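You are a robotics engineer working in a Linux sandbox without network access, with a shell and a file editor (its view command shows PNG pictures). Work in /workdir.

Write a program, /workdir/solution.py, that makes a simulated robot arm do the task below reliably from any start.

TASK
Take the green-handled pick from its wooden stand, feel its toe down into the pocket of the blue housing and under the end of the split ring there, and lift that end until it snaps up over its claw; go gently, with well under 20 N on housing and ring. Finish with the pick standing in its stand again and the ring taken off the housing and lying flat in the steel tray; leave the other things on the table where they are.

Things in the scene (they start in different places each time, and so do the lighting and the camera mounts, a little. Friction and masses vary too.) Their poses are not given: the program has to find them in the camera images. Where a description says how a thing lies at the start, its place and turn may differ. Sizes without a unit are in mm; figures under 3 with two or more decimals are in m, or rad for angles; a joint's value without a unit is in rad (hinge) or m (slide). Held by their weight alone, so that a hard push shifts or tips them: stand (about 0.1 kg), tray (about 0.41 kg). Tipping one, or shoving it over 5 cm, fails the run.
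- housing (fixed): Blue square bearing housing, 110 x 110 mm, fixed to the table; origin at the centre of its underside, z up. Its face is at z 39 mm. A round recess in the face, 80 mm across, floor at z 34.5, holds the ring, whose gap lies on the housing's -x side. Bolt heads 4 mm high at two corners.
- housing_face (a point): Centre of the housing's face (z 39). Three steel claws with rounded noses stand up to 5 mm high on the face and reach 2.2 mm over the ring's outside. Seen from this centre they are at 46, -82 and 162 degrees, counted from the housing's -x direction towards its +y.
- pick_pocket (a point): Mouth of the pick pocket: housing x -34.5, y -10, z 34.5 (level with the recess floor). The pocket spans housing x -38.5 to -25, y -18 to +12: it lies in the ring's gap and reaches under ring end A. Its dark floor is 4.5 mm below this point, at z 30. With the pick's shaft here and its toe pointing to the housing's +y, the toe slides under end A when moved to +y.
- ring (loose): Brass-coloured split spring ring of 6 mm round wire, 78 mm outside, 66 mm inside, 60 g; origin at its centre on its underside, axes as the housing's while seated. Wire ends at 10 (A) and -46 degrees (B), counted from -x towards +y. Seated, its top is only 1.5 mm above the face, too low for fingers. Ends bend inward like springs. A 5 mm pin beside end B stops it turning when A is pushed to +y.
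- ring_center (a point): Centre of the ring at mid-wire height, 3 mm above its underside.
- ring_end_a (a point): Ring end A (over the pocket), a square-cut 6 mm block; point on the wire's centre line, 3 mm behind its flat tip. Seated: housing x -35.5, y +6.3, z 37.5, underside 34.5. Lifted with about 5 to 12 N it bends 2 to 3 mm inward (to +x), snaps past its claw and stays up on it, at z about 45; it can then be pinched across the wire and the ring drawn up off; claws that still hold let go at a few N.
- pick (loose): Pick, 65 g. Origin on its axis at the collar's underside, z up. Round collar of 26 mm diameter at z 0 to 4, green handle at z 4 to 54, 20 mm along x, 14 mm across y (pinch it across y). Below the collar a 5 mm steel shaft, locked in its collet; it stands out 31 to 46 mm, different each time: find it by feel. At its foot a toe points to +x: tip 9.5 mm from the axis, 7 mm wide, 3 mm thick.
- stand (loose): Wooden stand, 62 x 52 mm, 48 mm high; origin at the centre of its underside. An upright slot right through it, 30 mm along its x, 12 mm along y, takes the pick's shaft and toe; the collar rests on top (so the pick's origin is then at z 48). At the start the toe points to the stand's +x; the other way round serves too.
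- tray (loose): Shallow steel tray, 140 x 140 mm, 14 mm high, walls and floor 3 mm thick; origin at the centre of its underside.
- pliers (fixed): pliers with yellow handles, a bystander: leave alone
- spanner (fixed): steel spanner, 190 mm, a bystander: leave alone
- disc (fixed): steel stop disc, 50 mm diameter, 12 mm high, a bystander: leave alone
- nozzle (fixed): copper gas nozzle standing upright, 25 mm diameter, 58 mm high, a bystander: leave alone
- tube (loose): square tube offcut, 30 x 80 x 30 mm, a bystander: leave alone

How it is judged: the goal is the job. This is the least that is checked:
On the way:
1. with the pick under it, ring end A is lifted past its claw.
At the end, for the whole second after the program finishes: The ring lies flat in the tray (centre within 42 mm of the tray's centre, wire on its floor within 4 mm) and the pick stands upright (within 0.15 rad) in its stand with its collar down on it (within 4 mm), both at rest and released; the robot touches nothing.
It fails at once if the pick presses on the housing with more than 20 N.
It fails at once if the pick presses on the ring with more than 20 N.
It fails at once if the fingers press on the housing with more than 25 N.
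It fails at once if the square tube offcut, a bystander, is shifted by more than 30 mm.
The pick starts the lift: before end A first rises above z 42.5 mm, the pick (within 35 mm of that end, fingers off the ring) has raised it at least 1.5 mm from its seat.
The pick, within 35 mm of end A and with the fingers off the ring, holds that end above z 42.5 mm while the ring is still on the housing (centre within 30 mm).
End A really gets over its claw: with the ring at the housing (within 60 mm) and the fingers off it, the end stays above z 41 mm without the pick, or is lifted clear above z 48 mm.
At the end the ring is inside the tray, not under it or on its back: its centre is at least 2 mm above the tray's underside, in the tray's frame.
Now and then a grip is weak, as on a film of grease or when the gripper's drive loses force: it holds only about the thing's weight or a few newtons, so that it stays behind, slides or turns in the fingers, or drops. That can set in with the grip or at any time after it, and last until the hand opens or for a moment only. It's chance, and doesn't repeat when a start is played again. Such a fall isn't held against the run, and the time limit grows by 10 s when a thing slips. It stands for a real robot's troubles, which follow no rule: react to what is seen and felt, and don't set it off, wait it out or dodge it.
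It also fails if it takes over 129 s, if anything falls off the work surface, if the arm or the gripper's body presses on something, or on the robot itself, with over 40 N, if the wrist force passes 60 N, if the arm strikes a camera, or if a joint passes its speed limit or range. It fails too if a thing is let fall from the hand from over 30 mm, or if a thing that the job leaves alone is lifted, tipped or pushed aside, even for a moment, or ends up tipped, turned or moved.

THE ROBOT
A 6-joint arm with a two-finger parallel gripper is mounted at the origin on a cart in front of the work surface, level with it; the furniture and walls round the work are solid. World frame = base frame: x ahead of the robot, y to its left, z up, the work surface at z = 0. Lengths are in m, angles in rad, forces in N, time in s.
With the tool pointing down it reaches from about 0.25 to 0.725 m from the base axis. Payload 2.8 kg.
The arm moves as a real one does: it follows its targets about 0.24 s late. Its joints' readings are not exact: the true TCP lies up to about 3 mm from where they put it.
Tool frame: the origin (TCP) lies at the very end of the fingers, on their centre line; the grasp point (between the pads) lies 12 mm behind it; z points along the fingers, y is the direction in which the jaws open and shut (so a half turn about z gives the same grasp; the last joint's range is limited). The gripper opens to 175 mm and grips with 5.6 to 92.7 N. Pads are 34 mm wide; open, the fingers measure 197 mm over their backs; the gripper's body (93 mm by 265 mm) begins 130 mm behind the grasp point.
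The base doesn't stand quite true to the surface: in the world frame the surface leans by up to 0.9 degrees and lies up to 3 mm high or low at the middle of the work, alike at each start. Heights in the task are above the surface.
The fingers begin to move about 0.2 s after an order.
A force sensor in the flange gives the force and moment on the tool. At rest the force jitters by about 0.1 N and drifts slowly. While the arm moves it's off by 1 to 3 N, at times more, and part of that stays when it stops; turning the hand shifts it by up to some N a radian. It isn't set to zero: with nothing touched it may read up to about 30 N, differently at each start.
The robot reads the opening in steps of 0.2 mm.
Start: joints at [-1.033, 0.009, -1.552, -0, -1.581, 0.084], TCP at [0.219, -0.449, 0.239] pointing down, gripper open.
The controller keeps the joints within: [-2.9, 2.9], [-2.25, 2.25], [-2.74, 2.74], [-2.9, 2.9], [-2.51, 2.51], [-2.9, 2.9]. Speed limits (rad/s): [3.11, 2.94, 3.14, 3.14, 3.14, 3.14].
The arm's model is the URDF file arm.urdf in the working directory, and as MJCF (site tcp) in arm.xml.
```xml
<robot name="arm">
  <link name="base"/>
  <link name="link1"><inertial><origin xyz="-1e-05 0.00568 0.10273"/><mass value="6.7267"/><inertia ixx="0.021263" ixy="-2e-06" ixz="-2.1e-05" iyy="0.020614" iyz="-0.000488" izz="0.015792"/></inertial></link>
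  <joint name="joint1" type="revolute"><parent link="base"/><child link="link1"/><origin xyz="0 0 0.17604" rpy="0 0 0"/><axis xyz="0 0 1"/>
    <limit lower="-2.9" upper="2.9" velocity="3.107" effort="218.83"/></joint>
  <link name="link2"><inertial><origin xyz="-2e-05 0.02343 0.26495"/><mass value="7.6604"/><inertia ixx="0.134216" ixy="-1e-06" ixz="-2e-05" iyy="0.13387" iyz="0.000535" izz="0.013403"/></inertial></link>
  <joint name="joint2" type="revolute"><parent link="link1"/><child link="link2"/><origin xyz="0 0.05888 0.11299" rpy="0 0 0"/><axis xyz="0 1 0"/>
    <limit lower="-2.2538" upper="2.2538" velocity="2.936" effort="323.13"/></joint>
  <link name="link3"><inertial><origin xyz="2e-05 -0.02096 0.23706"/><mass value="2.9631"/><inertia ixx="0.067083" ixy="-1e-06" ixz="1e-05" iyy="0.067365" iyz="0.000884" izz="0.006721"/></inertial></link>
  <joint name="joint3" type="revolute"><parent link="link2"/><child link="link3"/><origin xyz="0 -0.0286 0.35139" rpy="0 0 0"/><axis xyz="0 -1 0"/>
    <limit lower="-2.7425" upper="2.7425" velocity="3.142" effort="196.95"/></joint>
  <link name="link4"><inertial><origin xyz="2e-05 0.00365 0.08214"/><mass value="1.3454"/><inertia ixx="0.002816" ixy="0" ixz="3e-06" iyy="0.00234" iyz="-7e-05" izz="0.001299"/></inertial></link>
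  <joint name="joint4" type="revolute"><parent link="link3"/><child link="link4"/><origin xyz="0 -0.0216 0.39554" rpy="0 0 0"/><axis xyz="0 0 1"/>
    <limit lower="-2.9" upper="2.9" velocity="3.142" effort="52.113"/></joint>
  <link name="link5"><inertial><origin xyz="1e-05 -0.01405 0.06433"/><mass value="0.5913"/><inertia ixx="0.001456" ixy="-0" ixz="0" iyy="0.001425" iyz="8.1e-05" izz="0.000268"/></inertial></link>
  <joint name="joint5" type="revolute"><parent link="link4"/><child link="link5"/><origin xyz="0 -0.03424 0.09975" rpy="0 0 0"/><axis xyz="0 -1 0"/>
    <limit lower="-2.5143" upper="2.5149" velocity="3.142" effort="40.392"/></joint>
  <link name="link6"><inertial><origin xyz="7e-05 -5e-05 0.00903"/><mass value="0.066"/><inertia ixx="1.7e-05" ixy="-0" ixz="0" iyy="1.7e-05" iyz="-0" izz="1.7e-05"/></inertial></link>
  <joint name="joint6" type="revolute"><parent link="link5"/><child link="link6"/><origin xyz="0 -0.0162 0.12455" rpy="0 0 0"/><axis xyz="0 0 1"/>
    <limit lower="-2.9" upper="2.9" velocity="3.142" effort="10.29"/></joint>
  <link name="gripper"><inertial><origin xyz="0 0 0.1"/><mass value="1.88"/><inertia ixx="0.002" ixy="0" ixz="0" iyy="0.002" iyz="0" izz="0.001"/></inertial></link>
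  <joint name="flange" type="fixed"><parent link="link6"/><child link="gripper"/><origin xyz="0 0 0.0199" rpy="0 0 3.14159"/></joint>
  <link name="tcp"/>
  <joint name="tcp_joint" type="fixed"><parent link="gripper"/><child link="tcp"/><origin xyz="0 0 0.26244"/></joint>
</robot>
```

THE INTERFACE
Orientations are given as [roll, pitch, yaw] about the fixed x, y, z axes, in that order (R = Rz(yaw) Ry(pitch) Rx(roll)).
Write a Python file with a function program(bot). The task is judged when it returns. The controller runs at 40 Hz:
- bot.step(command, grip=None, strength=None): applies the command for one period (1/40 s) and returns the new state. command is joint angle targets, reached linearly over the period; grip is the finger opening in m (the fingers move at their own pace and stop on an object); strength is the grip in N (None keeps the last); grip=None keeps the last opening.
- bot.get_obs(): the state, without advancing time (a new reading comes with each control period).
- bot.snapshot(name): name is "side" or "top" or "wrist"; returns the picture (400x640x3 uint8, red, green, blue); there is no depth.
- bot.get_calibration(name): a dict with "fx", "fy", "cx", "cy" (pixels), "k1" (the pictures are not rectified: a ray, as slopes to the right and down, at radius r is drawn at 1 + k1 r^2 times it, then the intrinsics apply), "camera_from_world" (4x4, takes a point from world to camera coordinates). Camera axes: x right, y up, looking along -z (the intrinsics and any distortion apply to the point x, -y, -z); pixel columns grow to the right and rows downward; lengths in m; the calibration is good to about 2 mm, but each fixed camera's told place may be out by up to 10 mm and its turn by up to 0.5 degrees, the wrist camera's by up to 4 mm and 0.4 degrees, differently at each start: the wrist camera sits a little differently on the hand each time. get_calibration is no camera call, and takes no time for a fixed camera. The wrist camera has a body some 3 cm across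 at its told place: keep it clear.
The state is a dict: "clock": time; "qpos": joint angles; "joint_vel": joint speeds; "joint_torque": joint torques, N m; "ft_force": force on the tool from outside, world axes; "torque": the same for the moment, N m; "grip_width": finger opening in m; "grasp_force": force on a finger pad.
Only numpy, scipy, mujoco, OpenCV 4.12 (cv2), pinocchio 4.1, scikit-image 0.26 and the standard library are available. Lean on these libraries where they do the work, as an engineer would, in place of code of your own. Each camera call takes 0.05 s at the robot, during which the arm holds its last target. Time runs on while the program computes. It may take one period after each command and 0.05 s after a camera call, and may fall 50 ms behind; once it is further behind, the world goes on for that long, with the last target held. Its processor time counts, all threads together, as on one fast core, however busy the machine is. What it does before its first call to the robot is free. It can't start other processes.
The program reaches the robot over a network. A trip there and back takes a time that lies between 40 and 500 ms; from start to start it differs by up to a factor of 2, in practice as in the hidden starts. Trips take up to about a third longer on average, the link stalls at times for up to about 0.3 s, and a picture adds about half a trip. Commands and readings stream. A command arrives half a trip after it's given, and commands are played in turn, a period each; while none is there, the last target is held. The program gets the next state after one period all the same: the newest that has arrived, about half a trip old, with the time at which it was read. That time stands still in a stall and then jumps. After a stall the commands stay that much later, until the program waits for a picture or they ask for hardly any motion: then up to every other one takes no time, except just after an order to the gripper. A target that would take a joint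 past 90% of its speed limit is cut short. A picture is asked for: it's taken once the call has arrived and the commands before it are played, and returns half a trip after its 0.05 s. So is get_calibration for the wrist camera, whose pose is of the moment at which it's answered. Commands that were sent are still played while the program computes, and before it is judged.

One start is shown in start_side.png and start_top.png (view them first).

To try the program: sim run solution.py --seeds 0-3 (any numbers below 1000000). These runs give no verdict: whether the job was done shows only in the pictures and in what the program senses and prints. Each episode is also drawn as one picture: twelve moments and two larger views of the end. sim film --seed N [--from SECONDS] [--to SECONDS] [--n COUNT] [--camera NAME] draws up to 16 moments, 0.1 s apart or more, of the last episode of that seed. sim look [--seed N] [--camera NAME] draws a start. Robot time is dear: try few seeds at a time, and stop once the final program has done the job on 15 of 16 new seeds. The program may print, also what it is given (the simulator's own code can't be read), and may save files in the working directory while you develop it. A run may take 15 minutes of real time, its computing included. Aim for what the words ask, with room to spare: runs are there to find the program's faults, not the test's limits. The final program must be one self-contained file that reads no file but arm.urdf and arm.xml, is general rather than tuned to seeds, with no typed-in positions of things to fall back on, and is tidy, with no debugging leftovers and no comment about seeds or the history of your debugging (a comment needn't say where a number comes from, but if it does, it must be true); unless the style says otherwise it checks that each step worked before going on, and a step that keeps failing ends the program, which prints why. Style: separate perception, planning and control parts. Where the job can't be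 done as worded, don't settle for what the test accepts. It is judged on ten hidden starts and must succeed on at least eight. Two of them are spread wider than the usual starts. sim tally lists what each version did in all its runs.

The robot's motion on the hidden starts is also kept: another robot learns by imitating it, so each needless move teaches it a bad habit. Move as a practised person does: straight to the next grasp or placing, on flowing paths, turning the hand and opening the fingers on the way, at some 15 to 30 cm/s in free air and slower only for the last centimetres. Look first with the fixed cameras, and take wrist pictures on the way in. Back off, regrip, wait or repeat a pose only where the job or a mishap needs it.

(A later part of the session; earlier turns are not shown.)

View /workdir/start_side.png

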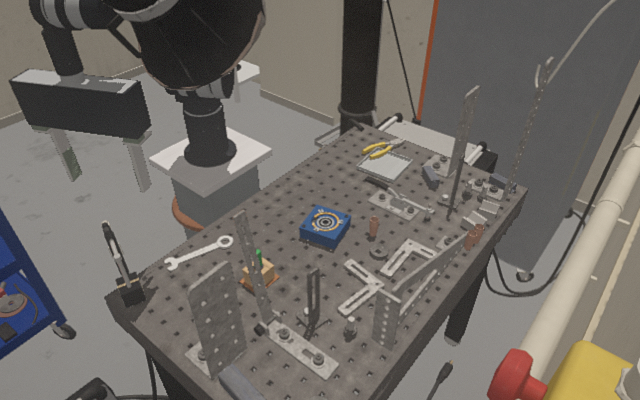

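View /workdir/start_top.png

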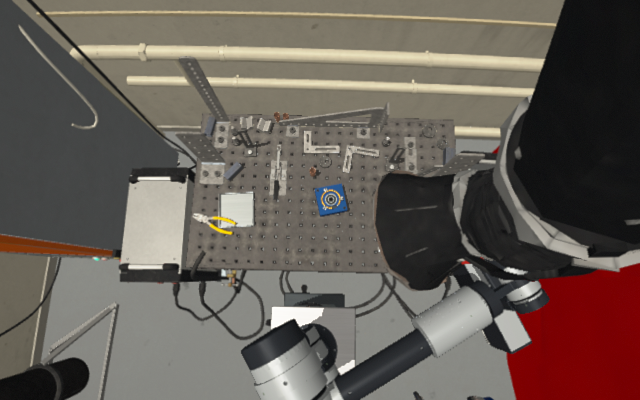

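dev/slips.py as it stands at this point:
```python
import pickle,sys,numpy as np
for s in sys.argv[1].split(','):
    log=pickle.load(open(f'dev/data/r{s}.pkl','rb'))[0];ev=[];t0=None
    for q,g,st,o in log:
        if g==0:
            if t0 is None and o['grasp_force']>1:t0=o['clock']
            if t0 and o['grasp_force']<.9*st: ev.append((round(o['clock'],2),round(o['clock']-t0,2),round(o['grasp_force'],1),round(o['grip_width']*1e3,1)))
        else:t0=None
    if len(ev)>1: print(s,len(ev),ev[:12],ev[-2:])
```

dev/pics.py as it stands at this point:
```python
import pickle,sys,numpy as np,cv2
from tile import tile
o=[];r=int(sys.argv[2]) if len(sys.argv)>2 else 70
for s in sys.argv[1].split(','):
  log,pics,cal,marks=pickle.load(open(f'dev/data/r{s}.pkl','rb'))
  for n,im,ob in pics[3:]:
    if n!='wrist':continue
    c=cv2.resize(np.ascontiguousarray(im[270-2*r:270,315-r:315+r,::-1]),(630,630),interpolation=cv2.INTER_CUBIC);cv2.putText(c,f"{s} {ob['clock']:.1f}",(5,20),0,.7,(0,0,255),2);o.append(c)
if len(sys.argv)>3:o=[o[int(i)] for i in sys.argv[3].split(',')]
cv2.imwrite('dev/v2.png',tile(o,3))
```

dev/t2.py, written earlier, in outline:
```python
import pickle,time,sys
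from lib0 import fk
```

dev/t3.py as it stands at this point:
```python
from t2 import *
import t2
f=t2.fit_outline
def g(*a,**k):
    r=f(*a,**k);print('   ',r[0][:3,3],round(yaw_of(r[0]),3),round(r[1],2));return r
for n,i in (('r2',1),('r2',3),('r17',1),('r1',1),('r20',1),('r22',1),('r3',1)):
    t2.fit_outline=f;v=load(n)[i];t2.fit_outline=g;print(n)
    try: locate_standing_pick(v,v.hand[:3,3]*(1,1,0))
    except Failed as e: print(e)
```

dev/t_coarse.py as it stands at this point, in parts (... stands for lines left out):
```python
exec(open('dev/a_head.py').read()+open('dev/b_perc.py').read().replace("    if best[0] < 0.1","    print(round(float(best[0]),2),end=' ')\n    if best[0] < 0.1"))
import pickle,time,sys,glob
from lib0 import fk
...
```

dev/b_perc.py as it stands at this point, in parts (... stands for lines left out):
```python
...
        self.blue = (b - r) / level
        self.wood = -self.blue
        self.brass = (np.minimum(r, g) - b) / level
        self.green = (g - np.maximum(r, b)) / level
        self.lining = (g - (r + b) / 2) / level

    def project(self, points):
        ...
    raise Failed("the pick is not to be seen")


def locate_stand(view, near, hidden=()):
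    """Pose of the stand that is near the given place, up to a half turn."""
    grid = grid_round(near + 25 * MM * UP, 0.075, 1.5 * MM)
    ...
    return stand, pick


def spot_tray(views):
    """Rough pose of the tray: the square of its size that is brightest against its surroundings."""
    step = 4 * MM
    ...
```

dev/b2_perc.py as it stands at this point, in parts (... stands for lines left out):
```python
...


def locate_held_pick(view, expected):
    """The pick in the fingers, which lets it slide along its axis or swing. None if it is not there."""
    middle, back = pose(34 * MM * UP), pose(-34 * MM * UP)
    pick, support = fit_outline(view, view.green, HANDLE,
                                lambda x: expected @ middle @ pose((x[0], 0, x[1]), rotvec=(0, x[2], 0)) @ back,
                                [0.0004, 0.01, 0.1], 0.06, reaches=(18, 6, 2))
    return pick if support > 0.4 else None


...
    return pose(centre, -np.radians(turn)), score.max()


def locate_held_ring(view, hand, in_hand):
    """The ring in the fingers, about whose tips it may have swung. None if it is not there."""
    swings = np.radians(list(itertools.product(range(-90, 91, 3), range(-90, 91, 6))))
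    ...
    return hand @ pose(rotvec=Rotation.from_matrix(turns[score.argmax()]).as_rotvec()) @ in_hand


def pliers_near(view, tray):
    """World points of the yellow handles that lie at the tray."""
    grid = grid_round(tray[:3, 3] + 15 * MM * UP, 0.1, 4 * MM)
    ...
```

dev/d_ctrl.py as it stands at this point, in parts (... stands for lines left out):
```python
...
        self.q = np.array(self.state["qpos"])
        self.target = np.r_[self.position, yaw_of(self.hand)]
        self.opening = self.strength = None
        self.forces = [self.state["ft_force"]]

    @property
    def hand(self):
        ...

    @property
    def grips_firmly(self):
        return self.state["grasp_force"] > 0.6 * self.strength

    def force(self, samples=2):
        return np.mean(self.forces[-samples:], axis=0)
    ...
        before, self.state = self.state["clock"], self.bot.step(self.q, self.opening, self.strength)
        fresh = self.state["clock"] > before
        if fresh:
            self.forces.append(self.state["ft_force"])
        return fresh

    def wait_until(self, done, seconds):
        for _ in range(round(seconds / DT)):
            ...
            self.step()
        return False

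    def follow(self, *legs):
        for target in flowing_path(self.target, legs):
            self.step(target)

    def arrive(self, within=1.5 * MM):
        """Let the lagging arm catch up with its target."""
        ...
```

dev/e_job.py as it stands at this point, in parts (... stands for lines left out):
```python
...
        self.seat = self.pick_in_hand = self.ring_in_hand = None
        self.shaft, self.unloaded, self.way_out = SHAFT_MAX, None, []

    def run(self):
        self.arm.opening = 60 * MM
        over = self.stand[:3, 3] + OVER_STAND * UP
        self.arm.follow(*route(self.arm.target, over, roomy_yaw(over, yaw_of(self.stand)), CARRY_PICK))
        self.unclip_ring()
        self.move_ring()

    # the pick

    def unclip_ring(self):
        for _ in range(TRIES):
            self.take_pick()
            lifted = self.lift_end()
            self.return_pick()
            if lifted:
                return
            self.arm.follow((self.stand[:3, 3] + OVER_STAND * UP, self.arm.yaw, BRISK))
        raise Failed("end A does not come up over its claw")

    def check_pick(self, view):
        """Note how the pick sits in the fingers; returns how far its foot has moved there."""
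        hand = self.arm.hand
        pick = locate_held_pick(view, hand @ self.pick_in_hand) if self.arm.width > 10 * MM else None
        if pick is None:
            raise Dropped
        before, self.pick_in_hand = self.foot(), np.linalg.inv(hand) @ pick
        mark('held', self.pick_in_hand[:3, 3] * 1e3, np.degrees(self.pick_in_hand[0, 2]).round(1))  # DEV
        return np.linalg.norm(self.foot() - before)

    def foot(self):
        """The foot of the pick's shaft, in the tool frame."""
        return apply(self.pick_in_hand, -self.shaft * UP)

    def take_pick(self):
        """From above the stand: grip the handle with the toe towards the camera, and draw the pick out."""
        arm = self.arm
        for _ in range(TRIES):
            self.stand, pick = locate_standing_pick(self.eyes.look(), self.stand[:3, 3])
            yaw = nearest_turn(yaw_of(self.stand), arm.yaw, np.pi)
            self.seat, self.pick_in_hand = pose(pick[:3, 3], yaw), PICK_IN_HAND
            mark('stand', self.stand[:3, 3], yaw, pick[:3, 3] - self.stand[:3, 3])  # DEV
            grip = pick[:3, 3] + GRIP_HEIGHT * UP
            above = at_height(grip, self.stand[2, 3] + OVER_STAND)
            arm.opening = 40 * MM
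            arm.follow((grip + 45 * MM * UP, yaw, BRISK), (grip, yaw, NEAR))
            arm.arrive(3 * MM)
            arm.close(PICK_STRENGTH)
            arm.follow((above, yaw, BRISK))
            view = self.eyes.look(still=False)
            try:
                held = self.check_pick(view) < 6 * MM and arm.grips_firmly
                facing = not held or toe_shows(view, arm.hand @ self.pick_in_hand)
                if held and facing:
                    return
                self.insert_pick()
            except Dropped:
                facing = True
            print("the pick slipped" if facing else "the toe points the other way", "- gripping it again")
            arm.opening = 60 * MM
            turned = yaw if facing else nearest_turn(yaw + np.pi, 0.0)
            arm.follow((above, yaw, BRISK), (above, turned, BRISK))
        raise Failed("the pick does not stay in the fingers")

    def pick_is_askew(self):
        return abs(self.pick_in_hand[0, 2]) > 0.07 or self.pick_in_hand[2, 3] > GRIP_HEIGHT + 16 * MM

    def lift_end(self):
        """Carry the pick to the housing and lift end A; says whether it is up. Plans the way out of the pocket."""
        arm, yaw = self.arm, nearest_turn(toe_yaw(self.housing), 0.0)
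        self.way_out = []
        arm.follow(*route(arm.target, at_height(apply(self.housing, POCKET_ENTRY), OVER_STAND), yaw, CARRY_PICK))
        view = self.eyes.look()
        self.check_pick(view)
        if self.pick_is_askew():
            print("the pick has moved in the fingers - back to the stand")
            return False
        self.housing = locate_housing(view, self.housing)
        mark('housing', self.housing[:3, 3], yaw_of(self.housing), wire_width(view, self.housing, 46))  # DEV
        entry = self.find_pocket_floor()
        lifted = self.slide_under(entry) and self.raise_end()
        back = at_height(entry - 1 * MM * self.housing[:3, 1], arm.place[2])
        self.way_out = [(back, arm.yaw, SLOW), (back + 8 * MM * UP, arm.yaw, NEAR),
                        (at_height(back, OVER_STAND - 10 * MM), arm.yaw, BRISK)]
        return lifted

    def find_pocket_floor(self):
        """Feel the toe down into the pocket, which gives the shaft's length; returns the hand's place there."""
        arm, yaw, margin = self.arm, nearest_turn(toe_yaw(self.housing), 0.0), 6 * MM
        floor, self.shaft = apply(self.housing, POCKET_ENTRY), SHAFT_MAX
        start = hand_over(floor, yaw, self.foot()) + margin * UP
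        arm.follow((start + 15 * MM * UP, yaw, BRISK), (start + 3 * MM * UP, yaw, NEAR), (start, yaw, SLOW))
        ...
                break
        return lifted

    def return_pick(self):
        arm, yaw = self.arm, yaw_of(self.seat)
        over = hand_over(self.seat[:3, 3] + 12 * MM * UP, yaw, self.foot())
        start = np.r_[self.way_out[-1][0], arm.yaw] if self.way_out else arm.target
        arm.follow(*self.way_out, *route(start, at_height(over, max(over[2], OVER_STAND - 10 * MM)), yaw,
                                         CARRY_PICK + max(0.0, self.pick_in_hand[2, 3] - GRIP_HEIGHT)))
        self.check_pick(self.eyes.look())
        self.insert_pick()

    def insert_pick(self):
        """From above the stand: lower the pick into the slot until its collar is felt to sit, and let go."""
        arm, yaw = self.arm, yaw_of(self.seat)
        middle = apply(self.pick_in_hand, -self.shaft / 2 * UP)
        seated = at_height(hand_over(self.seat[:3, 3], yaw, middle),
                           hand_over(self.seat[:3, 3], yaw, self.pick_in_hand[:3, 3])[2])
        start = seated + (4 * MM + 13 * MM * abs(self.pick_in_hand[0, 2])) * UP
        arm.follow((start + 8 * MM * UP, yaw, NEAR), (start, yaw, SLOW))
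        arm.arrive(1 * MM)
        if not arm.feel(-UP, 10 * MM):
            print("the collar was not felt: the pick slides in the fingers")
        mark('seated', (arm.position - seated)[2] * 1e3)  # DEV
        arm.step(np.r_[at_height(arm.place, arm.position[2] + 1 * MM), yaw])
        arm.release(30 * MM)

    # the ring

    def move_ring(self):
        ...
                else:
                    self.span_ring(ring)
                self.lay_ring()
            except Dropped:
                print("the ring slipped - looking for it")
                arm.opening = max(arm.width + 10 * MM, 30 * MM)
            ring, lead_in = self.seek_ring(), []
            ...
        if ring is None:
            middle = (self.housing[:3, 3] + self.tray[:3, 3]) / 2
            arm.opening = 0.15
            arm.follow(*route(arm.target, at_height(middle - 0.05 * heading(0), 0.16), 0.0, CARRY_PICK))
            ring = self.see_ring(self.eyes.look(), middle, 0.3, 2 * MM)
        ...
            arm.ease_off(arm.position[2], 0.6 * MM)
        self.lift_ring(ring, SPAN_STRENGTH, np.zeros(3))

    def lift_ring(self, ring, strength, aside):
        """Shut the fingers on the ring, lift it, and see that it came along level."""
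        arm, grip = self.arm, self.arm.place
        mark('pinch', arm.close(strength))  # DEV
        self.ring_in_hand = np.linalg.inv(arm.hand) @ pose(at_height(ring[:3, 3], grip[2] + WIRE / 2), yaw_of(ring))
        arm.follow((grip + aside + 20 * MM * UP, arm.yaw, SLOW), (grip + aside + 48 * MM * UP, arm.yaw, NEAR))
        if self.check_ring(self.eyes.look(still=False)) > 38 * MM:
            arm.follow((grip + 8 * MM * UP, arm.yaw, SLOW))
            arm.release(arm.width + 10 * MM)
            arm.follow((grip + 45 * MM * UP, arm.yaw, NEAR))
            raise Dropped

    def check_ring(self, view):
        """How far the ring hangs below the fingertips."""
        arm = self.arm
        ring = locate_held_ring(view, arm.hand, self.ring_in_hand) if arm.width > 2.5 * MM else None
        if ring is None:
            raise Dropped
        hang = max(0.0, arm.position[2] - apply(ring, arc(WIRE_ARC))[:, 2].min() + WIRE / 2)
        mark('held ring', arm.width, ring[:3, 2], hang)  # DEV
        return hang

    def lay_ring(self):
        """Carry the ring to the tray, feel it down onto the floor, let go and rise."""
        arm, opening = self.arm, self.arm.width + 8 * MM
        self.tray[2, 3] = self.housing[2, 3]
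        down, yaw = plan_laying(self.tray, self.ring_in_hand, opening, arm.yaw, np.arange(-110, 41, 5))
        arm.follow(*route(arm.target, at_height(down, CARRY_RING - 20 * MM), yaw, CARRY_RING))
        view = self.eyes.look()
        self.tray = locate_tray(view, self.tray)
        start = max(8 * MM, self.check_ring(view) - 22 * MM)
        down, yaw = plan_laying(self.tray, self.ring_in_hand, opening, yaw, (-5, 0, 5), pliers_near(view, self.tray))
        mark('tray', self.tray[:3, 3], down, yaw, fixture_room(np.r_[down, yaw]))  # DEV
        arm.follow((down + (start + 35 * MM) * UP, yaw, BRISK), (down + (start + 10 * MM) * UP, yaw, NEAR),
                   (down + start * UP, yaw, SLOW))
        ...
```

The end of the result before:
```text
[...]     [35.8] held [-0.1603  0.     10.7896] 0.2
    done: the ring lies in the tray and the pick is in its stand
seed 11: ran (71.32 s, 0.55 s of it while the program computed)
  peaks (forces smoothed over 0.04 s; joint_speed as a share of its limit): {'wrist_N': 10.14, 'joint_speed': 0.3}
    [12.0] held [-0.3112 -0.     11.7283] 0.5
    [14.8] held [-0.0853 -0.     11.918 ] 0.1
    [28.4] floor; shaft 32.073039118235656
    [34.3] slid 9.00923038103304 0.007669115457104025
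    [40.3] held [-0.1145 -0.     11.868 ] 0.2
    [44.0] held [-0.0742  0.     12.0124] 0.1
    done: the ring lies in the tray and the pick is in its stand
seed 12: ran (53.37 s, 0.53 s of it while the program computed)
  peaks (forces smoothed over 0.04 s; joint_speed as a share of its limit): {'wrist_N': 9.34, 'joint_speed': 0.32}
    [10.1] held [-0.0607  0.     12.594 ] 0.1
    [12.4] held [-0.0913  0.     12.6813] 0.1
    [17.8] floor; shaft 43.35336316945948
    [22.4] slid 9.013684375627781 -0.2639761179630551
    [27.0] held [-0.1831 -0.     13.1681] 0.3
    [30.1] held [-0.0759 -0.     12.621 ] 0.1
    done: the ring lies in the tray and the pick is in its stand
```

```bash
cd /workdir; python dev/slips.py 4,5,6,7,8,9,10,11,12; grep -A32 "^seed 6: ran" dev/o.txt;grep -A8 "^seed 9: ran" dev/o.txt; grep -E "held ring|see " dev/o.txt; python dev/pics.py 9,6 70 0,1,2,4,5,6; python dev/plot.py 6 6 35
```

View /workdir/dev/v2.png

View /workdir/dev/v.png

```text
6 401 [(9.3, 0.2, 26.6, 14.0), (9.32, 0.22, 20.6, 14.0), (9.35, 0.25, 18.8, 14.0), (9.38, 0.28, 18.2, 14.0), (9.4, 0.3, 18.1, 14.0), (9.45, 0.35, 18.0, 14.0), (9.47, 0.38, 18.0, 14.0), (9.5, 0.4, 18.0, 14.0), (9.53, 0.43, 18.0, 14.0), (9.55, 0.45, 18.0, 14.0), (9.56, 0.46, 18.0, 14.0), (9.56, 0.46, 18.0, 14.0)] [(26.23, 6.44, 14.3, 14.0), (26.25, 6.47, 14.3, 14.0)]
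9 27 [(8.17, 0.18, 30.1, 13.8), (8.19, 0.21, 15.6, 14.0), (8.22, 0.23, 12.3, 14.0), (8.24, 0.26, 11.4, 14.0), (8.27, 0.28, 11.1, 14.0), (8.28, 0.3, 11.0, 14.0), (8.28, 0.3, 11.0, 14.0), (8.31, 0.32, 10.9, 14.0), (8.33, 0.35, 10.9, 14.0), (8.36, 0.38, 10.9, 14.0), (8.38, 0.4, 10.9, 14.0), (8.46, 0.47, 10.9, 14.0)] [(8.78, 0.79, 10.9, 14.0), (9.34, 1.36, 10.9, 14.0)]
seed 6: ran (84.19 s, 0.42 s of it while the program computed)
  peaks (forces smoothed over 0.04 s; joint_speed as a share of its limit): {'wrist_N': 10.46, 'joint_speed': 0.4}
  printed:
    KEY 4.6859
    [6.7] stand [ 0.4891 -0.3408  0.    ] 1.9239406993724741 [-0.0005 -0.0007  0.048 ]
    [10.6] held [-0.6067  0.     11.76  ] 1.0
    [14.4] seated 2.2986121330524076
    the pick slipped - gripping it again
    [17.4] stand [ 0.4887 -0.3414  0.    ] 1.922810809728531 [-0.0008 -0.      0.048 ]
    [21.4] held [-0.3061  0.     13.8299] 0.5
    [26.2] seated 0.19089553172679796
    the pick slipped - gripping it again
    [29.1] stand [ 0.4888 -0.341   0.    ] 1.9258797808207149 [-0.0011  0.0002  0.048 ]
    [33.2] held [-0.5216 -0.     13.5572] 0.9
    [36.1] held [-0.524 -0.    13.514] 0.9
    [36.1] housing [ 0.5116 -0.0467 -0.    ] 0.3044188211973049 0.00275
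    [42.4] floor; shaft 44.54724289275808
    [47.7] slid 9.017465395120663 0.005876558557132983
    [53.6] lifted False 0.00475
    [53.6] held [-0.4822 -0.     13.7041] 0.8
    [57.2] held [-0.5313 -0.     13.5377] 0.9
    [61.7] seated 0.5111194767567911
    [65.7] ring [-1.0298  1.9207 43.    ] 0.5 0.3164905 0.00475
    [69.6] pinch 0.00496
    [71.9] held ring 0.004805 [ 0.1046 -0.1039  0.9891] 0.008305453110226815
    [74.6] tray support 0.9842105263157894
    [74.6] held ring 0.004805 [ 0.1046 -0.1039  0.9891] 0.00830788430013443
    [74.6] tray [0.4078 0.1452 0.0001] [0.3719 0.1376 0.0031] 1.5707963267948968 0.21535088178291467
    [79.5] let go at 2.462234373065309
    [82.5] see False [0.4069 0.1471 0.0061] 0.327867
    [82.5] see True [0.4039 0.1471 0.0431] 0.10723727
    done: the ring lies in the tray and the pick is in its stand
seed 7: ran (69.47 s, 0.53 s of it while the program computed)
seed 9: ran (11.83 s, 0.33 s of it while the program computed)
  peaks (forces smoothed over 0.04 s; joint_speed as a share of its limit): {'wrist_N': 2.27, 'joint_speed': 0.37}
  printed:
    KEY 4.7615
    [5.5] stand [ 0.4272 -0.3148  0.    ] 1.2379667682250144 [0.0001 0.0011 0.048 ]
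    the pick slipped - gripping it again
    stopped: the pick does not stand upright in its stand
seed 10: ran (60.22 s, 0.4 s of it while the program computed)
  peaks (forces smoothed over 0.04 s; joint_speed as a share of its limit): {'wrist_N': 10.14, 'joint_speed': 0.24}
    [43.7] held ring 0.004805 [ 0.187  -0.0054  0.9823] 0.013171561347290205
    [46.0] held ring 0.004805 [ 0.1873 -0.0054  0.9823] 0.013187020863467607
    [52.5] see False [ 0.5531 -0.2346  0.0069] 0.31733105
    [52.5] see True [ 0.5486 -0.2256  0.0439] 0.10412108
    [49.4] held ring 0.004805 [0.1707 0.0775 0.9823] 0.013179168873460403
    [51.9] held ring 0.004805 [0.1707 0.0775 0.9823] 0.013178505471801657
    [59.5] see False [ 0.4791 -0.1671  0.0066] 0.30855393
    [59.5] see True [ 0.4701 -0.1611  0.0436] 0.10375164
    [71.9] held ring 0.004805 [ 0.1046 -0.1039  0.9891] 0.008305453110226815
    [74.6] held ring 0.004805 [ 0.1046 -0.1039  0.9891] 0.00830788430013443
    [82.5] see False [0.4069 0.1471 0.0061] 0.327867
    [82.5] see True [0.4039 0.1471 0.0431] 0.10723727
    [57.0] held ring 0.004805 [0.0122 0.6387 0.7694] 0.01913137279376106
    [59.7] held ring 0.004805 [0.0119 0.6383 0.7697] 0.019103376833106724
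    [67.7] see False [ 0.4255 -0.21    0.007 ] 0.30255294
    [67.7] see True [ 0.421  -0.1995  0.044 ] 0.10064722
    [51.3] held ring 0.004805 [-0.2895  0.5693  0.7695] 0.01913311833379888
    [54.2] held ring 0.004805 [ 0.0489 -0.1064  0.9931] 0.005326336602614082
    [61.7] see False [0.4822 0.2648 0.0053] 0.3107615
    [61.7] see True [0.4777 0.2678 0.0423] 0.11548244
    [48.5] held ring 0.004805 [0.0454 0.6372 0.7694] 0.019052250269500925
    [51.0] held ring 0.004805 [ 0.0877 -0.0569  0.9945] 0.0075263774413289715
    [58.5] see False [ 0.5717 -0.2223  0.0073] 0.31730714
    [58.5] see True [ 0.5687 -0.2118  0.0443] 0.10487552
    [58.2] held ring 0.004805 [ 0.12   -0.1005  0.9877] 0.01129187783711159
    [61.4] held ring 0.004805 [ 0.1418 -0.0661  0.9877] 0.011283214083089462
    [69.5] see False [ 0.5837 -0.2405  0.0079] 0.31520513
    [69.5] see True [ 0.5822 -0.2375  0.0449] 0.10750188
    [42.1] held ring 0.004805 [ 0.1596 -0.0979  0.9823] 0.011601897739487967
    [45.0] held ring 0.004805 [ 0.16   -0.0977  0.9823] 0.011625495984965217
    [51.8] see False [ 0.5509 -0.1822  0.0065] 0.32011506
    [51.8] see True [ 0.5479 -0.1822  0.0435] 0.111271515
```

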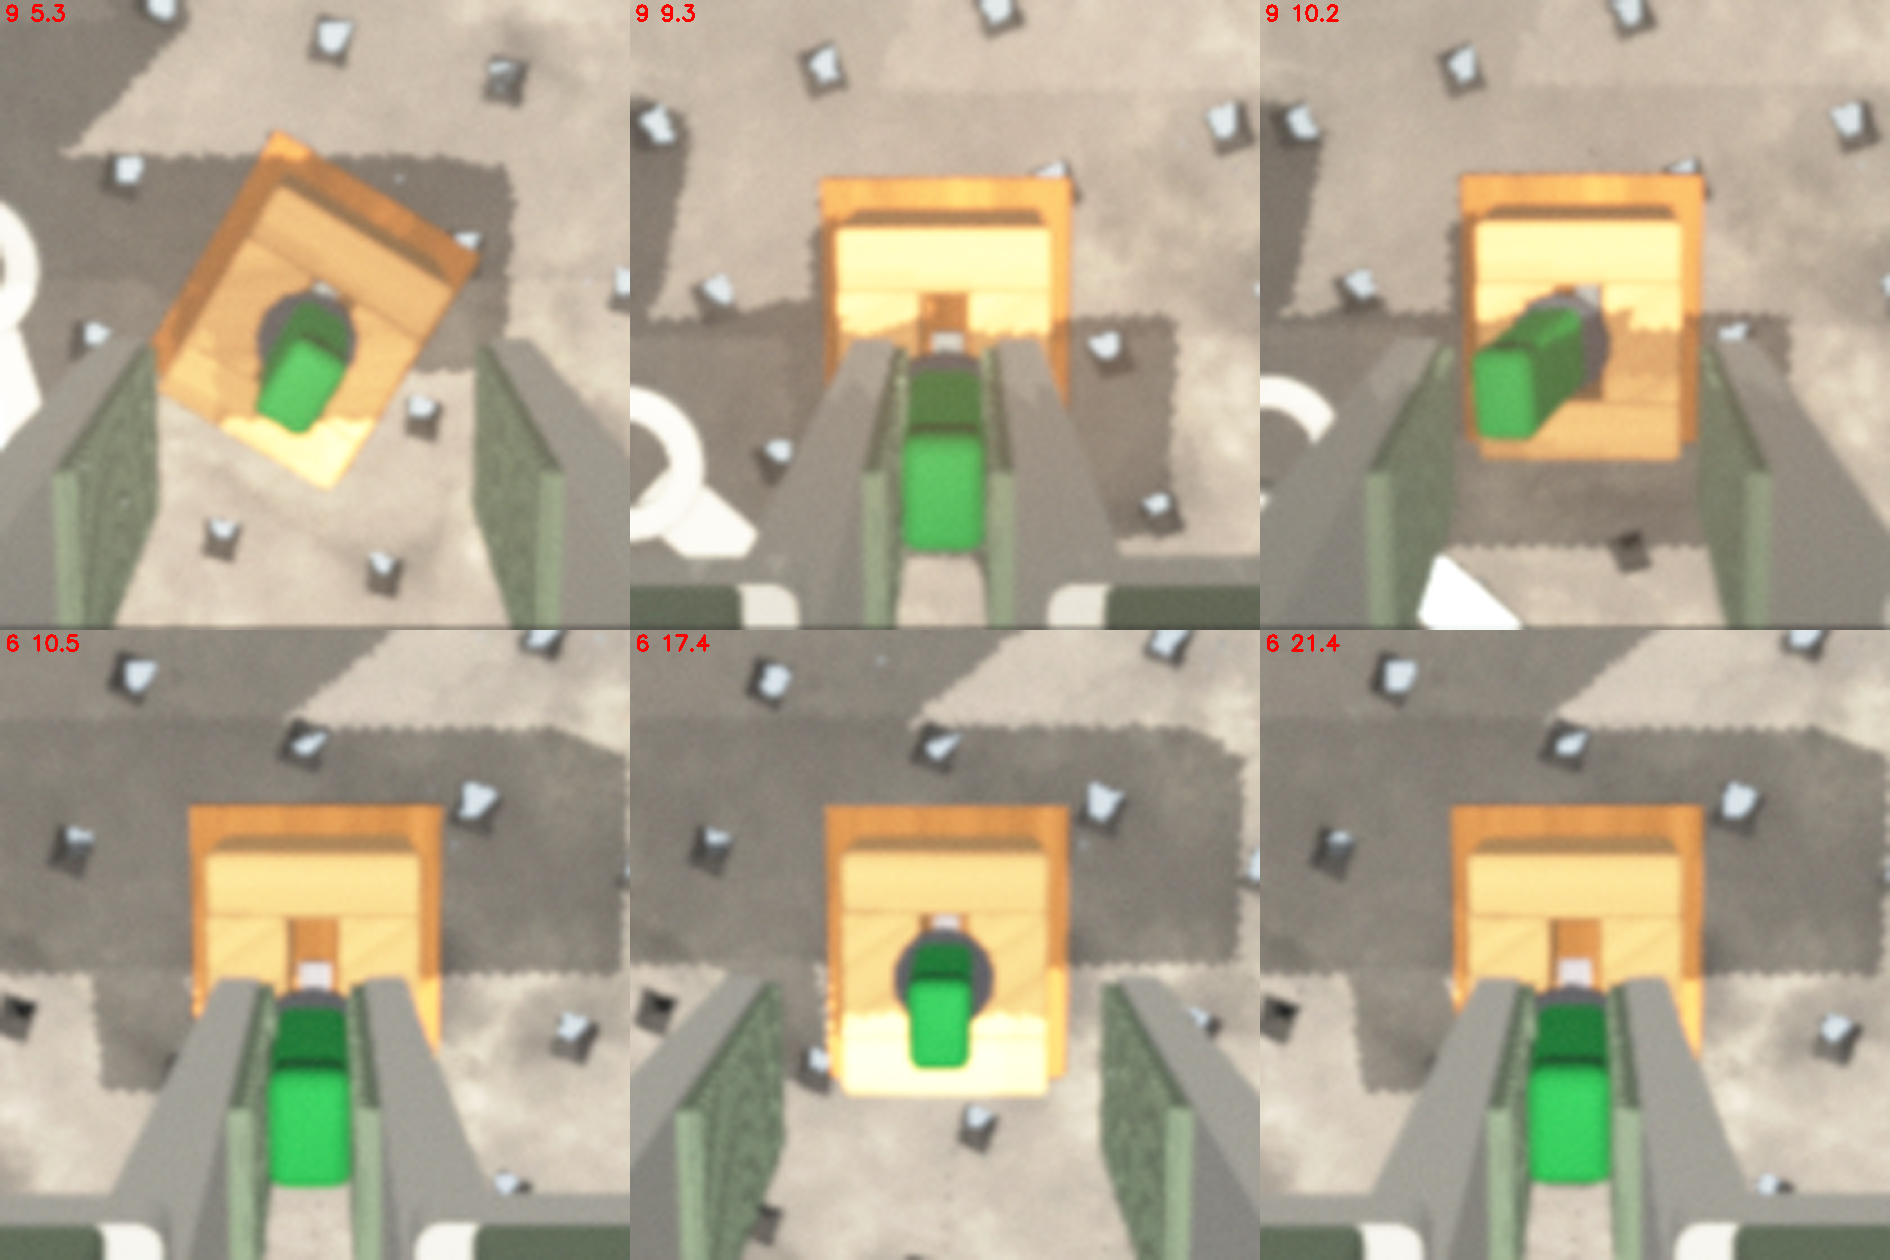

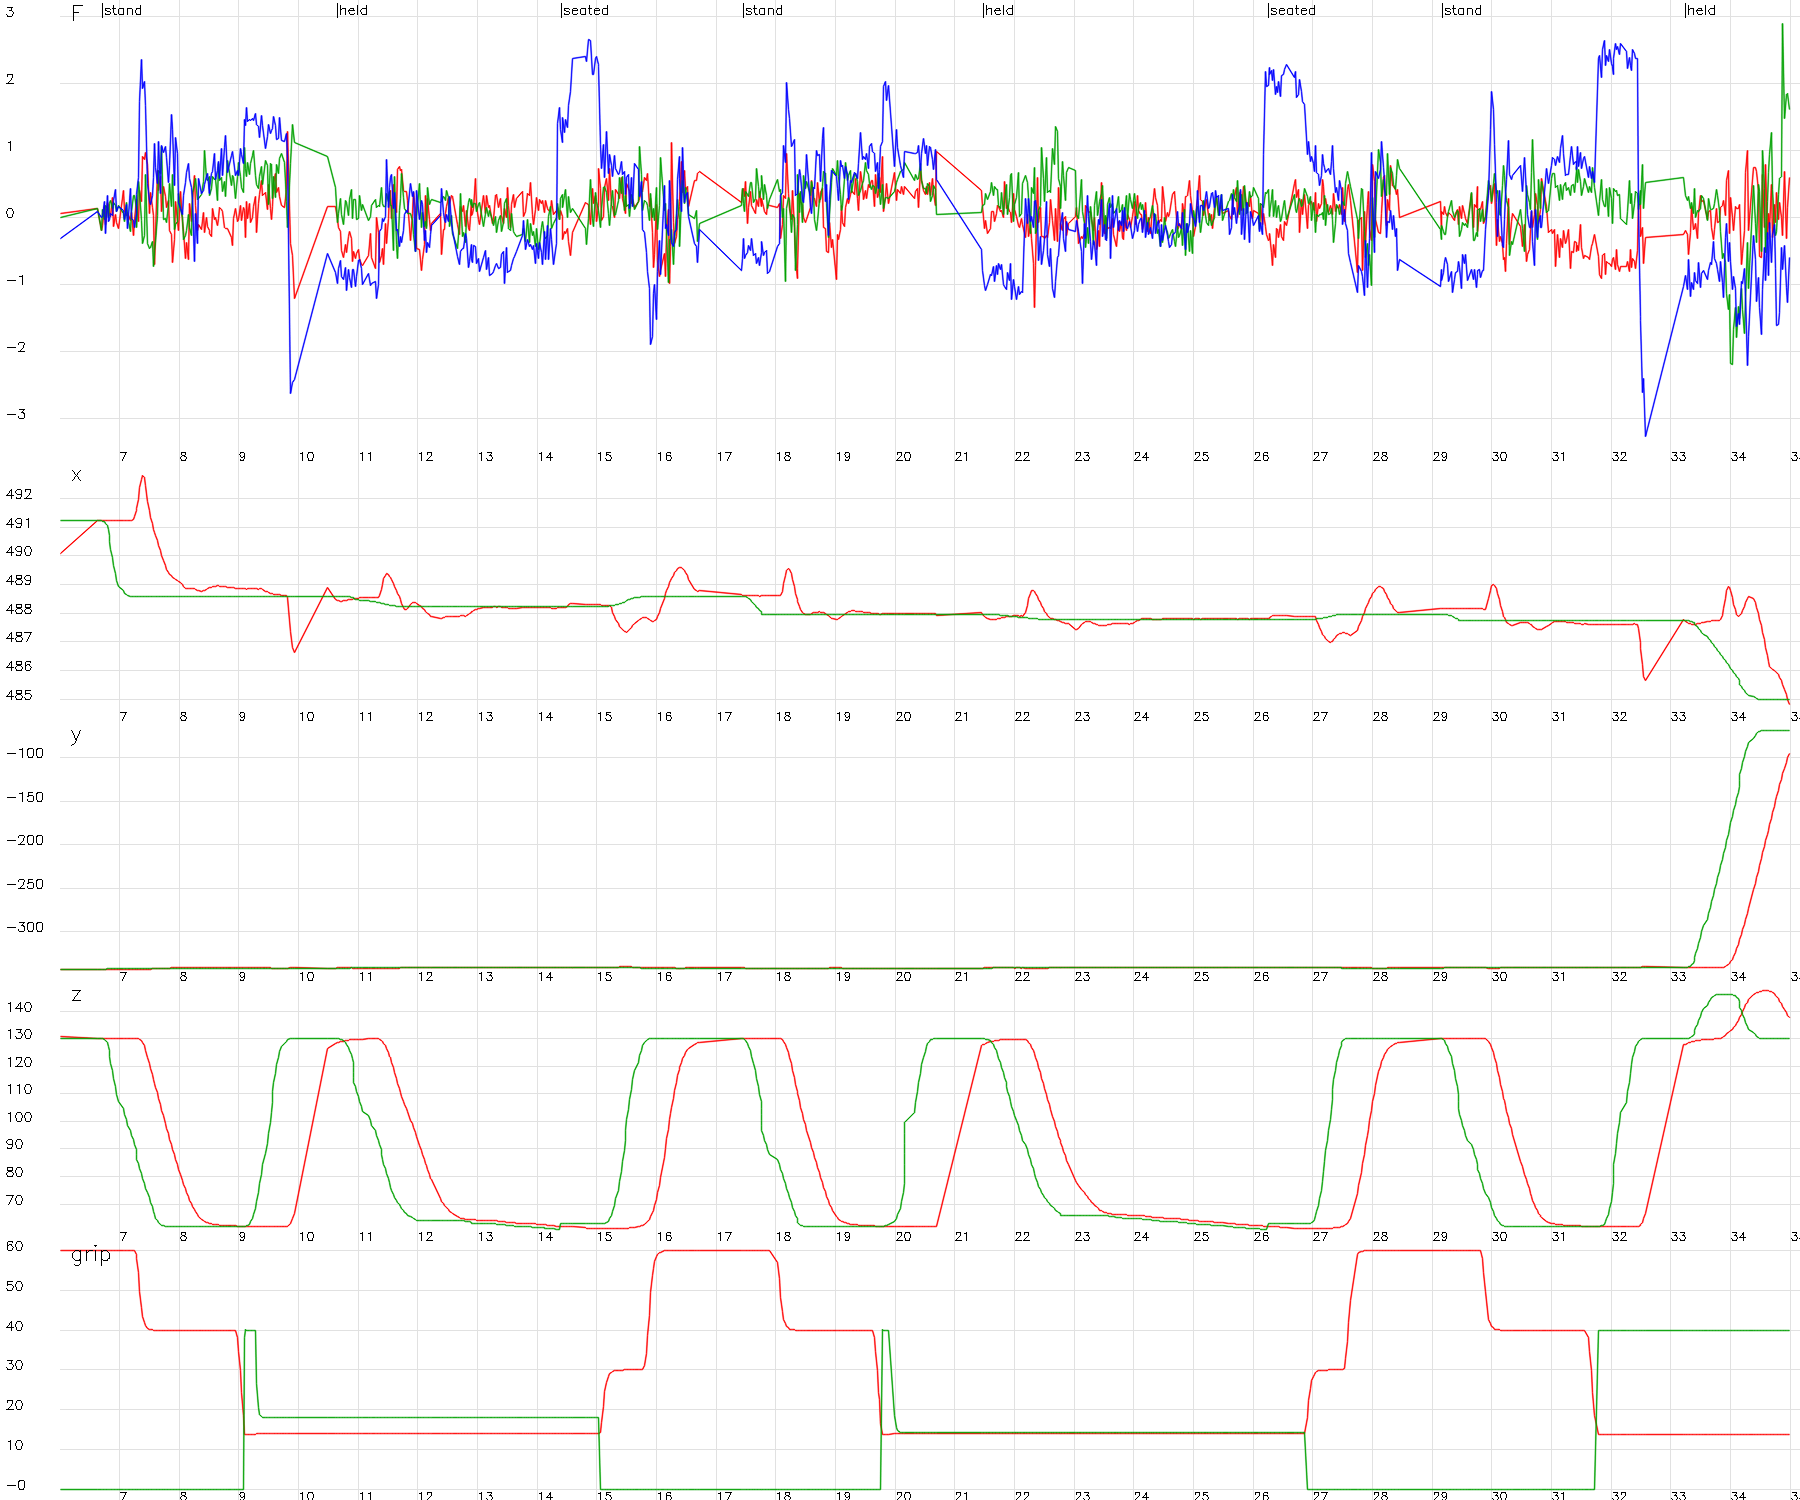

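```bash
cd /workdir; python - <<'E'
def sub(s,a,b):
    assert s.count(a)==1,(s.count(a),a);return s.replace(a,b)
s=open('dev/b_perc.py').read()
s=sub(s,'''        self.green = (g - np.maximum(r, b)) / level
''','''        self.green = cv2.morphologyEx(((g - np.maximum(r, b)) / level).clip(0, 0.4), cv2.MORPH_CLOSE, np.ones((5, 5)))
''')
i=s.index('def locate_stand(');j=s.index('def spot_tray')
s=s[:i]+'''def locate_standing_pick(view, near):
    """Poses of the stand and the pick near the given place, up to a half turn. A pick that leans gives None."""
    grid = grid_round(near + (STAND_TOP + 29 * MM) * UP, 0.07, 1 * MM)
    handle = largest_blob(view.plan(view.green, grid) > 0.3, grid)
    if len(handle) < 100:
        raise Failed("the pick is not at its stand")
    middle = handle.mean(0)

    grid = grid_round(middle * (1, 1, 0) + 25 * MM * UP, 0.08, 1.5 * MM)
    wood = view.plan(view.wood, grid)
    bench = np.median(wood[view.plan(view.clear, grid) > 0.99])
    patch = largest_blob((wood > bench + 0.15) & (view.plan(view.brass, grid) < wood / 1.4 + 0.1), grid, close=3)
    if len(patch) < 500:
        raise Failed("the pick is not at its stand")
    centre, yaw = bounding_square(patch)
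    fits = [fit_outline(view, view.wood, STAND, on_bench(pose([*centre, 0], yaw + turn)), [0.01, 0.01, 0.3], 0.03,
                        reaches=(10, 5, 2, 2), hidden=[middle + box((-13, 13), (-13, 13), (-27, 27))])
            for turn in (0, np.pi / 2)]
    stand, support = max(fits, key=lambda fit: fit[1])
    if support < 0.5 or np.linalg.norm((middle - stand[:3, 3])[:2]) > 35 * MM:
        raise Failed("the pick is not at its stand")

    seat = stand @ pose(STAND_TOP * UP)
    pick, support = fit_outline(view, view.green, HANDLE, on_bench(seat), [0.005, 0.003, 0.03], 0.04)
    mark('standing', [round(f[1], 2) for f in fits], round(support, 2))  # DEV
    return stand, pick if support > 0.6 else None


'''+s[j:]
open('dev/b_perc.py','w').write(s)
s=open('dev/b2_perc.py').read()
s=sub(s,"[0.0004, 0.01, 0.1], 0.06, reaches=(18, 6, 2))\n","[0.0004, 0.01, 0.1], 0.04, reaches=(18, 6, 2))\n    mark('held support', round(support, 2))  # DEV\n").replace("swing. None if it is not there.","swing. None if it cannot be made out.")
i=s.index('def locate_held_ring');j=s.index('def pliers_near')
s=s[:i]+'''def ring_hang(view, hand, in_hand):
    """How far the held ring hangs below the fingertips, about which it may have swung."""
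    swings = np.radians(list(itertools.product(range(-90, 91, 5), repeat=2)))
    turns = Rotation.from_euler("xy", swings).as_matrix().transpose(0, 2, 1)
    brass = cv2.GaussianBlur(cv2.dilate(view.brass.clip(0, 0.45), np.ones((3, 3))), (0, 0), 1)
    wire, inside, outside = (apply(in_hand, arc(WIRE_ARC[::3], radius)) @ turns for radius in (36, 27, 45))

    def brass_at(points):
        pixels = view.project(apply(hand, points))
        return view.at(brass, pixels) * view.sees(pixels)

    score = (brass_at(wire) - np.minimum(brass_at(inside), brass_at(outside))).mean(1) - 0.04 * np.abs(swings).sum(1)
    score[wire[..., 2].mean(1) < -12 * MM] = -1  # a ring does not swing upward
    return max(0.0, wire[score.argmax(), :, 2].max() + WIRE / 2)


'''+s[j:]
open('dev/b2_perc.py','w').write(s)

s=open('dev/d_ctrl.py').read()
s=sub(s,'''        self.forces = [self.state["ft_force"]]
''','''        self.forces, self.squeezes = [self.state["ft_force"]], [0.0]
''')
s=sub(s,'''        return self.state["grasp_force"] > 0.6 * self.strength
''','''        return self.state["grasp_force"] > 0.85 * self.strength

    @property
    def grip_has_faded(self):
        return max(self.squeezes[-8:]) < 0.85 * self.strength
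''')
s=sub(s,'''            self.forces.append(self.state["ft_force"])
''','''            self.forces.append(self.state["ft_force"])
            self.squeezes.append(self.state["grasp_force"])
''')
s=sub(s,'''    def follow(self, *legs):
        for target in flowing_path(self.target, legs):
            self.step(target)
''','''    def follow(self, *legs, unless=lambda: False):
        """Move along legs of (position, yaw, speed); says whether the move ran to its end."""
        for target in flowing_path(self.target, legs):
            if unless():
                return False
            self.step(target)
        return True
''')
open('dev/d_ctrl.py','w').write(s)

s=open('dev/e_job.py').read()
i=s.index('    def run(self)');j=s.index('    def pick_is_askew')
s=s[:i]+'''    def run(self):
        self.unclip_ring()
        self.move_ring()

    # the pick

    def unclip_ring(self):
        """Take the pick, lift end A with it, and put it back."""
        lifted = False
        for _ in range(TRIES + 2):
            pick = self.look_at_stand()
            if lifted and pick is not None:
                return
            try:
                if self.take_pick(pick) and not lifted:
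                    lifted = self.lift_end()
                if self.return_pick() and lifted:
                    return
            except Dropped:
                print("the pick slipped out of the fingers")
        raise Failed("the pick does not get back into its stand" if lifted else "end A does not come up over its claw")

    def look_at_stand(self):
        """Go over the stand with open fingers; returns the pose of the pick, or None if it leans."""
        arm, over = self.arm, self.stand[:3, 3] + OVER_STAND * UP
        yaw = roomy_yaw(over, yaw_of(self.stand))
        arm.opening = 64 * MM
        if np.linalg.norm((over - arm.place)[:2]) < 20 * MM:
            arm.follow((at_height(arm.place, over[2]), arm.yaw, BRISK), (over, yaw, BRISK))
        else:
            rise = [(at_height(arm.place, over[2]), arm.yaw, BRISK)] if arm.place[2] < over[2] else []
            self.travel(rise, over, yaw, CARRY_PICK)
        arm.wait_until(lambda: arm.width > 40 * MM, 1.0)
        stand, pick = locate_standing_pick(self.eyes.look(), self.stand[:3, 3])
        self.stand = pose(stand[:3, 3], nearest_turn(yaw_of(stand), arm.yaw, np.pi))
        return pick

    def travel(self, lead_in, goal, yaw, height):
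        """One flowing move: the lead-in legs, then a route to the goal."""
        start = np.r_[lead_in[-1][0], lead_in[-1][1]] if lead_in else self.arm.target
        self.arm.follow(*lead_in, *route(start, goal, yaw, height))

    def check_pick(self, view):
        """Note how the pick sits in the fingers."""
        hand = self.arm.hand
        if self.arm.width < 10 * MM:
            raise Dropped
        pick = locate_held_pick(view, hand @ self.pick_in_hand)
        if pick is not None:
            self.pick_in_hand = np.linalg.inv(hand) @ pick
        mark('held', self.pick_in_hand[:3, 3] * 1e3, np.degrees(self.pick_in_hand[0, 2]).round(1))  # DEV

    def foot(self):
        """The foot of the pick's shaft, in the tool frame."""
        return apply(self.pick_in_hand, -self.shaft * UP)

    def take_pick(self, pick):
        """From above the stand: grip the handle and draw the pick out; says whether it is held fit for work."""
        arm, yaw = self.arm, yaw_of(self.stand)
        self.seat = pose(self.stand[:3, 3] + STAND_TOP * UP if pick is None else pick[:3, 3], yaw)
        self.pick_in_hand, self.way_out = PICK_IN_HAND, []
        mark('stand', self.stand[:3, 3], yaw, self.seat[:3, 3] - self.stand[:3, 3])  # DEV
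        grip = self.seat[:3, 3] + GRIP_HEIGHT * UP
        arm.opening = (80 if pick is None else 40) * MM
        arm.follow((grip + 45 * MM * UP, yaw, BRISK), (grip, yaw, NEAR))
        arm.arrive(3 * MM)
        for _ in range(TRIES + 1):
            arm.close(PICK_STRENGTH)
            if arm.follow((grip + 22 * MM * UP, yaw, NEAR), (at_height(grip, OVER_STAND), yaw, BRISK),
                          unless=lambda: arm.grip_has_faded and arm.place[2] < grip[2] + 28 * MM):
                break
            print("the grip on the pick is weak - setting it down and gripping again")
            arm.follow((grip + 1 * MM * UP, yaw, NEAR))
            arm.arrive(2 * MM)
            arm.release(20 * MM)
        else:
            raise Failed("the grip on the pick stays weak")
        view = self.eyes.look(still=False)
        self.check_pick(view)
        if self.pick_is_askew() or arm.grip_has_faded:
            print("the pick is not held well - putting it back")
            return False
        if not toe_shows(view, arm.hand @ self.pick_in_hand):
            print("the toe points the other way - putting the pick back to grip it from that side")
            self.stand = pose(self.stand[:3, 3], yaw - np.pi * np.sign(yaw))
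            return False
        return True

'''+s[j:]
s=sub(s,'''        self.way_out = []
        arm.follow(*route(arm.target, at_height(apply(self.housing, POCKET_ENTRY), OVER_STAND), yaw, CARRY_PICK))
''','''        self.travel([], at_height(apply(self.housing, POCKET_ENTRY), OVER_STAND), yaw, CARRY_PICK)
''')
i=s.index('    def return_pick');j=s.index('    # the ring')
s=s[:i]+'''    def return_pick(self):
        """Lower the pick into the slot and let go; says whether its collar was felt to sit level on the stand."""
        arm, yaw, seat = self.arm, yaw_of(self.seat), self.seat[:3, 3]
        over = hand_over(seat + 12 * MM * UP, yaw, self.foot())
        if np.linalg.norm((over - arm.place)[:2]) > 30 * MM:
            slid = max(0.0, self.pick_in_hand[2, 3] - GRIP_HEIGHT)
            self.travel(self.way_out, at_height(over, max(over[2], OVER_STAND - 10 * MM)), yaw, CARRY_PICK + slid)
            self.check_pick(self.eyes.look())
        shaft_middle = apply(self.pick_in_hand, -self.shaft / 2 * UP)
        seated = at_height(hand_over(seat, yaw, shaft_middle), hand_over(seat, yaw, self.pick_in_hand[:3, 3])[2])
        start = seated + (4.5 * MM + 13 * MM * abs(self.pick_in_hand[0, 2])) * UP
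        arm.follow((at_height(start, arm.place[2] - 5 * MM), yaw, NEAR), (start + 8 * MM * UP, yaw, NEAR),
                   (start, yaw, SLOW))
        arm.arrive(1 * MM)
        felt = arm.feel(-UP, 10 * MM)
        mark('seated', felt, (arm.position - seated)[2] * 1e3)  # DEV
        arm.step(np.r_[at_height(arm.place, arm.position[2] + 1 * MM), yaw])
        held = arm.width > 10 * MM
        arm.release(30 * MM)
        return felt and held and not self.pick_is_askew()

'''+s[j:]
i=s.index('    def lift_ring');j=s.index('    def lay_ring')
s=s[:i]+'''    def lift_ring(self, ring, strength, aside):
        """Shut the fingers on the ring, lift it, and see that it came along level."""
        arm, grip, opening = self.arm, self.arm.place, self.arm.opening
        self.ring_in_hand = np.linalg.inv(arm.hand) @ pose(at_height(ring[:3, 3], grip[2] + WIRE / 2), yaw_of(ring))
        for _ in range(TRIES):
            if arm.close(strength) < 2.5 * MM:
                arm.release(opening)
                arm.follow((grip + 48 * MM * UP, arm.yaw, BRISK))
                raise Dropped
            if arm.follow((grip + aside + 20 * MM * UP, arm.yaw, SLOW), (grip + aside + 48 * MM * UP, arm.yaw, NEAR),
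                          unless=lambda: arm.grip_has_faded and arm.place[2] < grip[2] + 9 * MM):
                break
            print("the grip on the ring is weak - gripping again")
            arm.release(opening)
            arm.follow((grip, arm.yaw, SLOW))
            arm.arrive(1 * MM)
        else:
            raise Failed("the grip on the ring stays weak")
        if self.check_ring(self.eyes.look(still=False)) > 38 * MM:
            arm.follow((grip + 12 * MM * UP, arm.yaw, SLOW))
            arm.arrive()
            arm.release(opening)
            arm.follow((grip + 48 * MM * UP, arm.yaw, NEAR))
            raise Dropped

    def check_ring(self, view):
        """How far the ring hangs below the fingertips."""
        if self.arm.width < 2.5 * MM:
            raise Dropped
        mark('held ring', self.arm.width, ring_hang(view, self.arm.hand, self.ring_in_hand))  # DEV
        return ring_hang(view, self.arm.hand, self.ring_in_hand)

'''+s[j:]
s=sub(s,'''    except Dropped:
        print("stopped: the pick fell out of the fingers")
''','')
s=s.replace("arm.follow(*route(arm.target, ","self.travel([], ").replace("CARRY_PICK))\n","CARRY_PICK)\n").replace("yaw, CARRY_RING))\n        view","yaw, CARRY_RING)\n        view")
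open('dev/e_job.py','w').write(s)
E
grep -n "travel" dev/e_job.py
cat > dev/t3.py <<'E'
from t2 import *
import t2
t2.mark=lambda *a:print(*a,end=' | ')
for n in [1,2,3,4,5,6,7,8,9,10,11,12,13,17,18,20,22]:
    V=load(f'r{n}');print('\n',n,end=' ')
    S,P=locate_standing_pick(V[1],V[1].hand[:3,3]*(1,1,0));print((np.linalg.inv(S)@P)[:2,3]*1e3,end=' ')
    for v in V[2:5]:
        if n==2:break
        e=v.hand@pose((0,0,.014),rotvec=(np.pi,0,0));p=locate_held_pick(v,e)
        if p is not None: d=np.linalg.inv(v.hand)@p;print((d[2,3]*1e3).round(1),np.degrees(d[0,2]).round(1),end=' ')
    v=V[2];pk=v.hand@pose((0,0,.012),rotvec=(np.pi,0,0))
    print([round(float(v.at(v.wood,v.project(apply(pk,box((x,),(-1,1),(-34,))))).mean()),2) for x in (8,17)],end='')
V=load('r9');print(locate_standing_pick(V[3],V[3].hand[:3,3]*(1,1,0)))
E
python dev/t3.py | sed 's/held support/s/g'
```

```text
53:            self.travel(rise, over, yaw, CARRY_PICK)
59:    def travel(self, lead_in, goal, yaw, height):
116:        self.travel([], at_height(apply(self.housing, POCKET_ENTRY), OVER_STAND), yaw, CARRY_PICK)
191:            self.travel(self.way_out, at_height(over, max(over[2], OVER_STAND - 10 * MM)), yaw, CARRY_PICK + slid)
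246:            self.travel([], at_height(middle - 0.05 * heading(0), 0.16), 0.0, CARRY_PICK)
277:        self.travel([], at_height(ring[:3, 3], CARRY_RING), yaw, CARRY_PICK)
325:        self.travel([], at_height(down, CARRY_RING - 20 * MM), yaw, CARRY_RING)

 1 standing [np.float64(0.88), np.float64(0.38)] 0.93 | [-0.826  -0.4333] s 1.0 | 11.4 -0.2 s 1.0 | 16.1 -0.2 s 1.0 | 14.2 -0.2 [0.27, 0.89]
 2 standing [np.float64(0.98), np.float64(0.76)] 1.0 | [0.4956 0.0552] [-0.24, 0.04]
 3 standing [np.float64(0.73), np.float64(0.97)] 0.9 | [1.9559 0.2055] s 1.0 | 12.0 -0.7 s 1.0 | 12.0 -0.6 s 1.0 | 12.8 -0.2 [0.09, 0.72]
 4 standing [np.float64(1.0), np.float64(0.77)] 1.0 | [0.8958 0.0338] s 1.0 | 10.8 -0.6 s 1.0 | 10.7 -0.6 s 1.0 | 12.1 0.1 [0.1, 0.66]
 5 standing [np.float64(0.64), np.float64(0.94)] 1.0 | [0.9206 0.9078] s 1.0 | 12.9 -0.5 s 1.0 | 13.0 -0.7 s 1.0 | 14.1 -0.2 [0.06, 0.87]
 6 standing [np.float64(0.61), np.float64(0.97)] 1.0 | [-0.4564  0.8303] s 1.0 | 11.7 -0.0 s 0.83 | 64.0 2.5 s 1.0 | 13.9 -0.5 [0.03, 0.84]
 7 standing [np.float64(1.0), np.float64(0.64)] 0.87 | [1.6263 0.1913] s 1.0 | 13.2 -1.1 s 1.0 | 13.1 -1.0 s 1.0 | 13.4 -1.2 [0.08, 0.75]
 8 standing [np.float64(0.99), np.float64(0.74)] 1.0 | [0.8843 1.1086] s 1.0 | 13.5 -0.5 s 1.0 | 12.2 -1.1 s 1.0 | 13.2 -0.7 [0.21, 0.93]
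 9 standing [np.float64(1.0), np.float64(0.76)] 0.97 | [0.8624 0.0406] s 1.0 | 10.4 0.8 s 0.0 | [0.14, 0.73]
 10 standing [np.float64(0.45), np.float64(0.64)] 0.4 | 
Traceback (most recent call last):
  File "/workdir/dev/t3.py", line 6, in <module>
    S,P=locate_standing_pick(V[1],V[1].hand[:3,3]*(1,1,0));print((np.linalg.inv(S)@P)[:2,3]*1e3,end=' ')
                                                                  ~~~~~~~~~~~~~~~~^~
ValueError: matmul: Input operand 1 does not have enough dimensions (has 0, gufunc core with signature (n?,k),(k,m?)->(n?,m?) requires 1)
```

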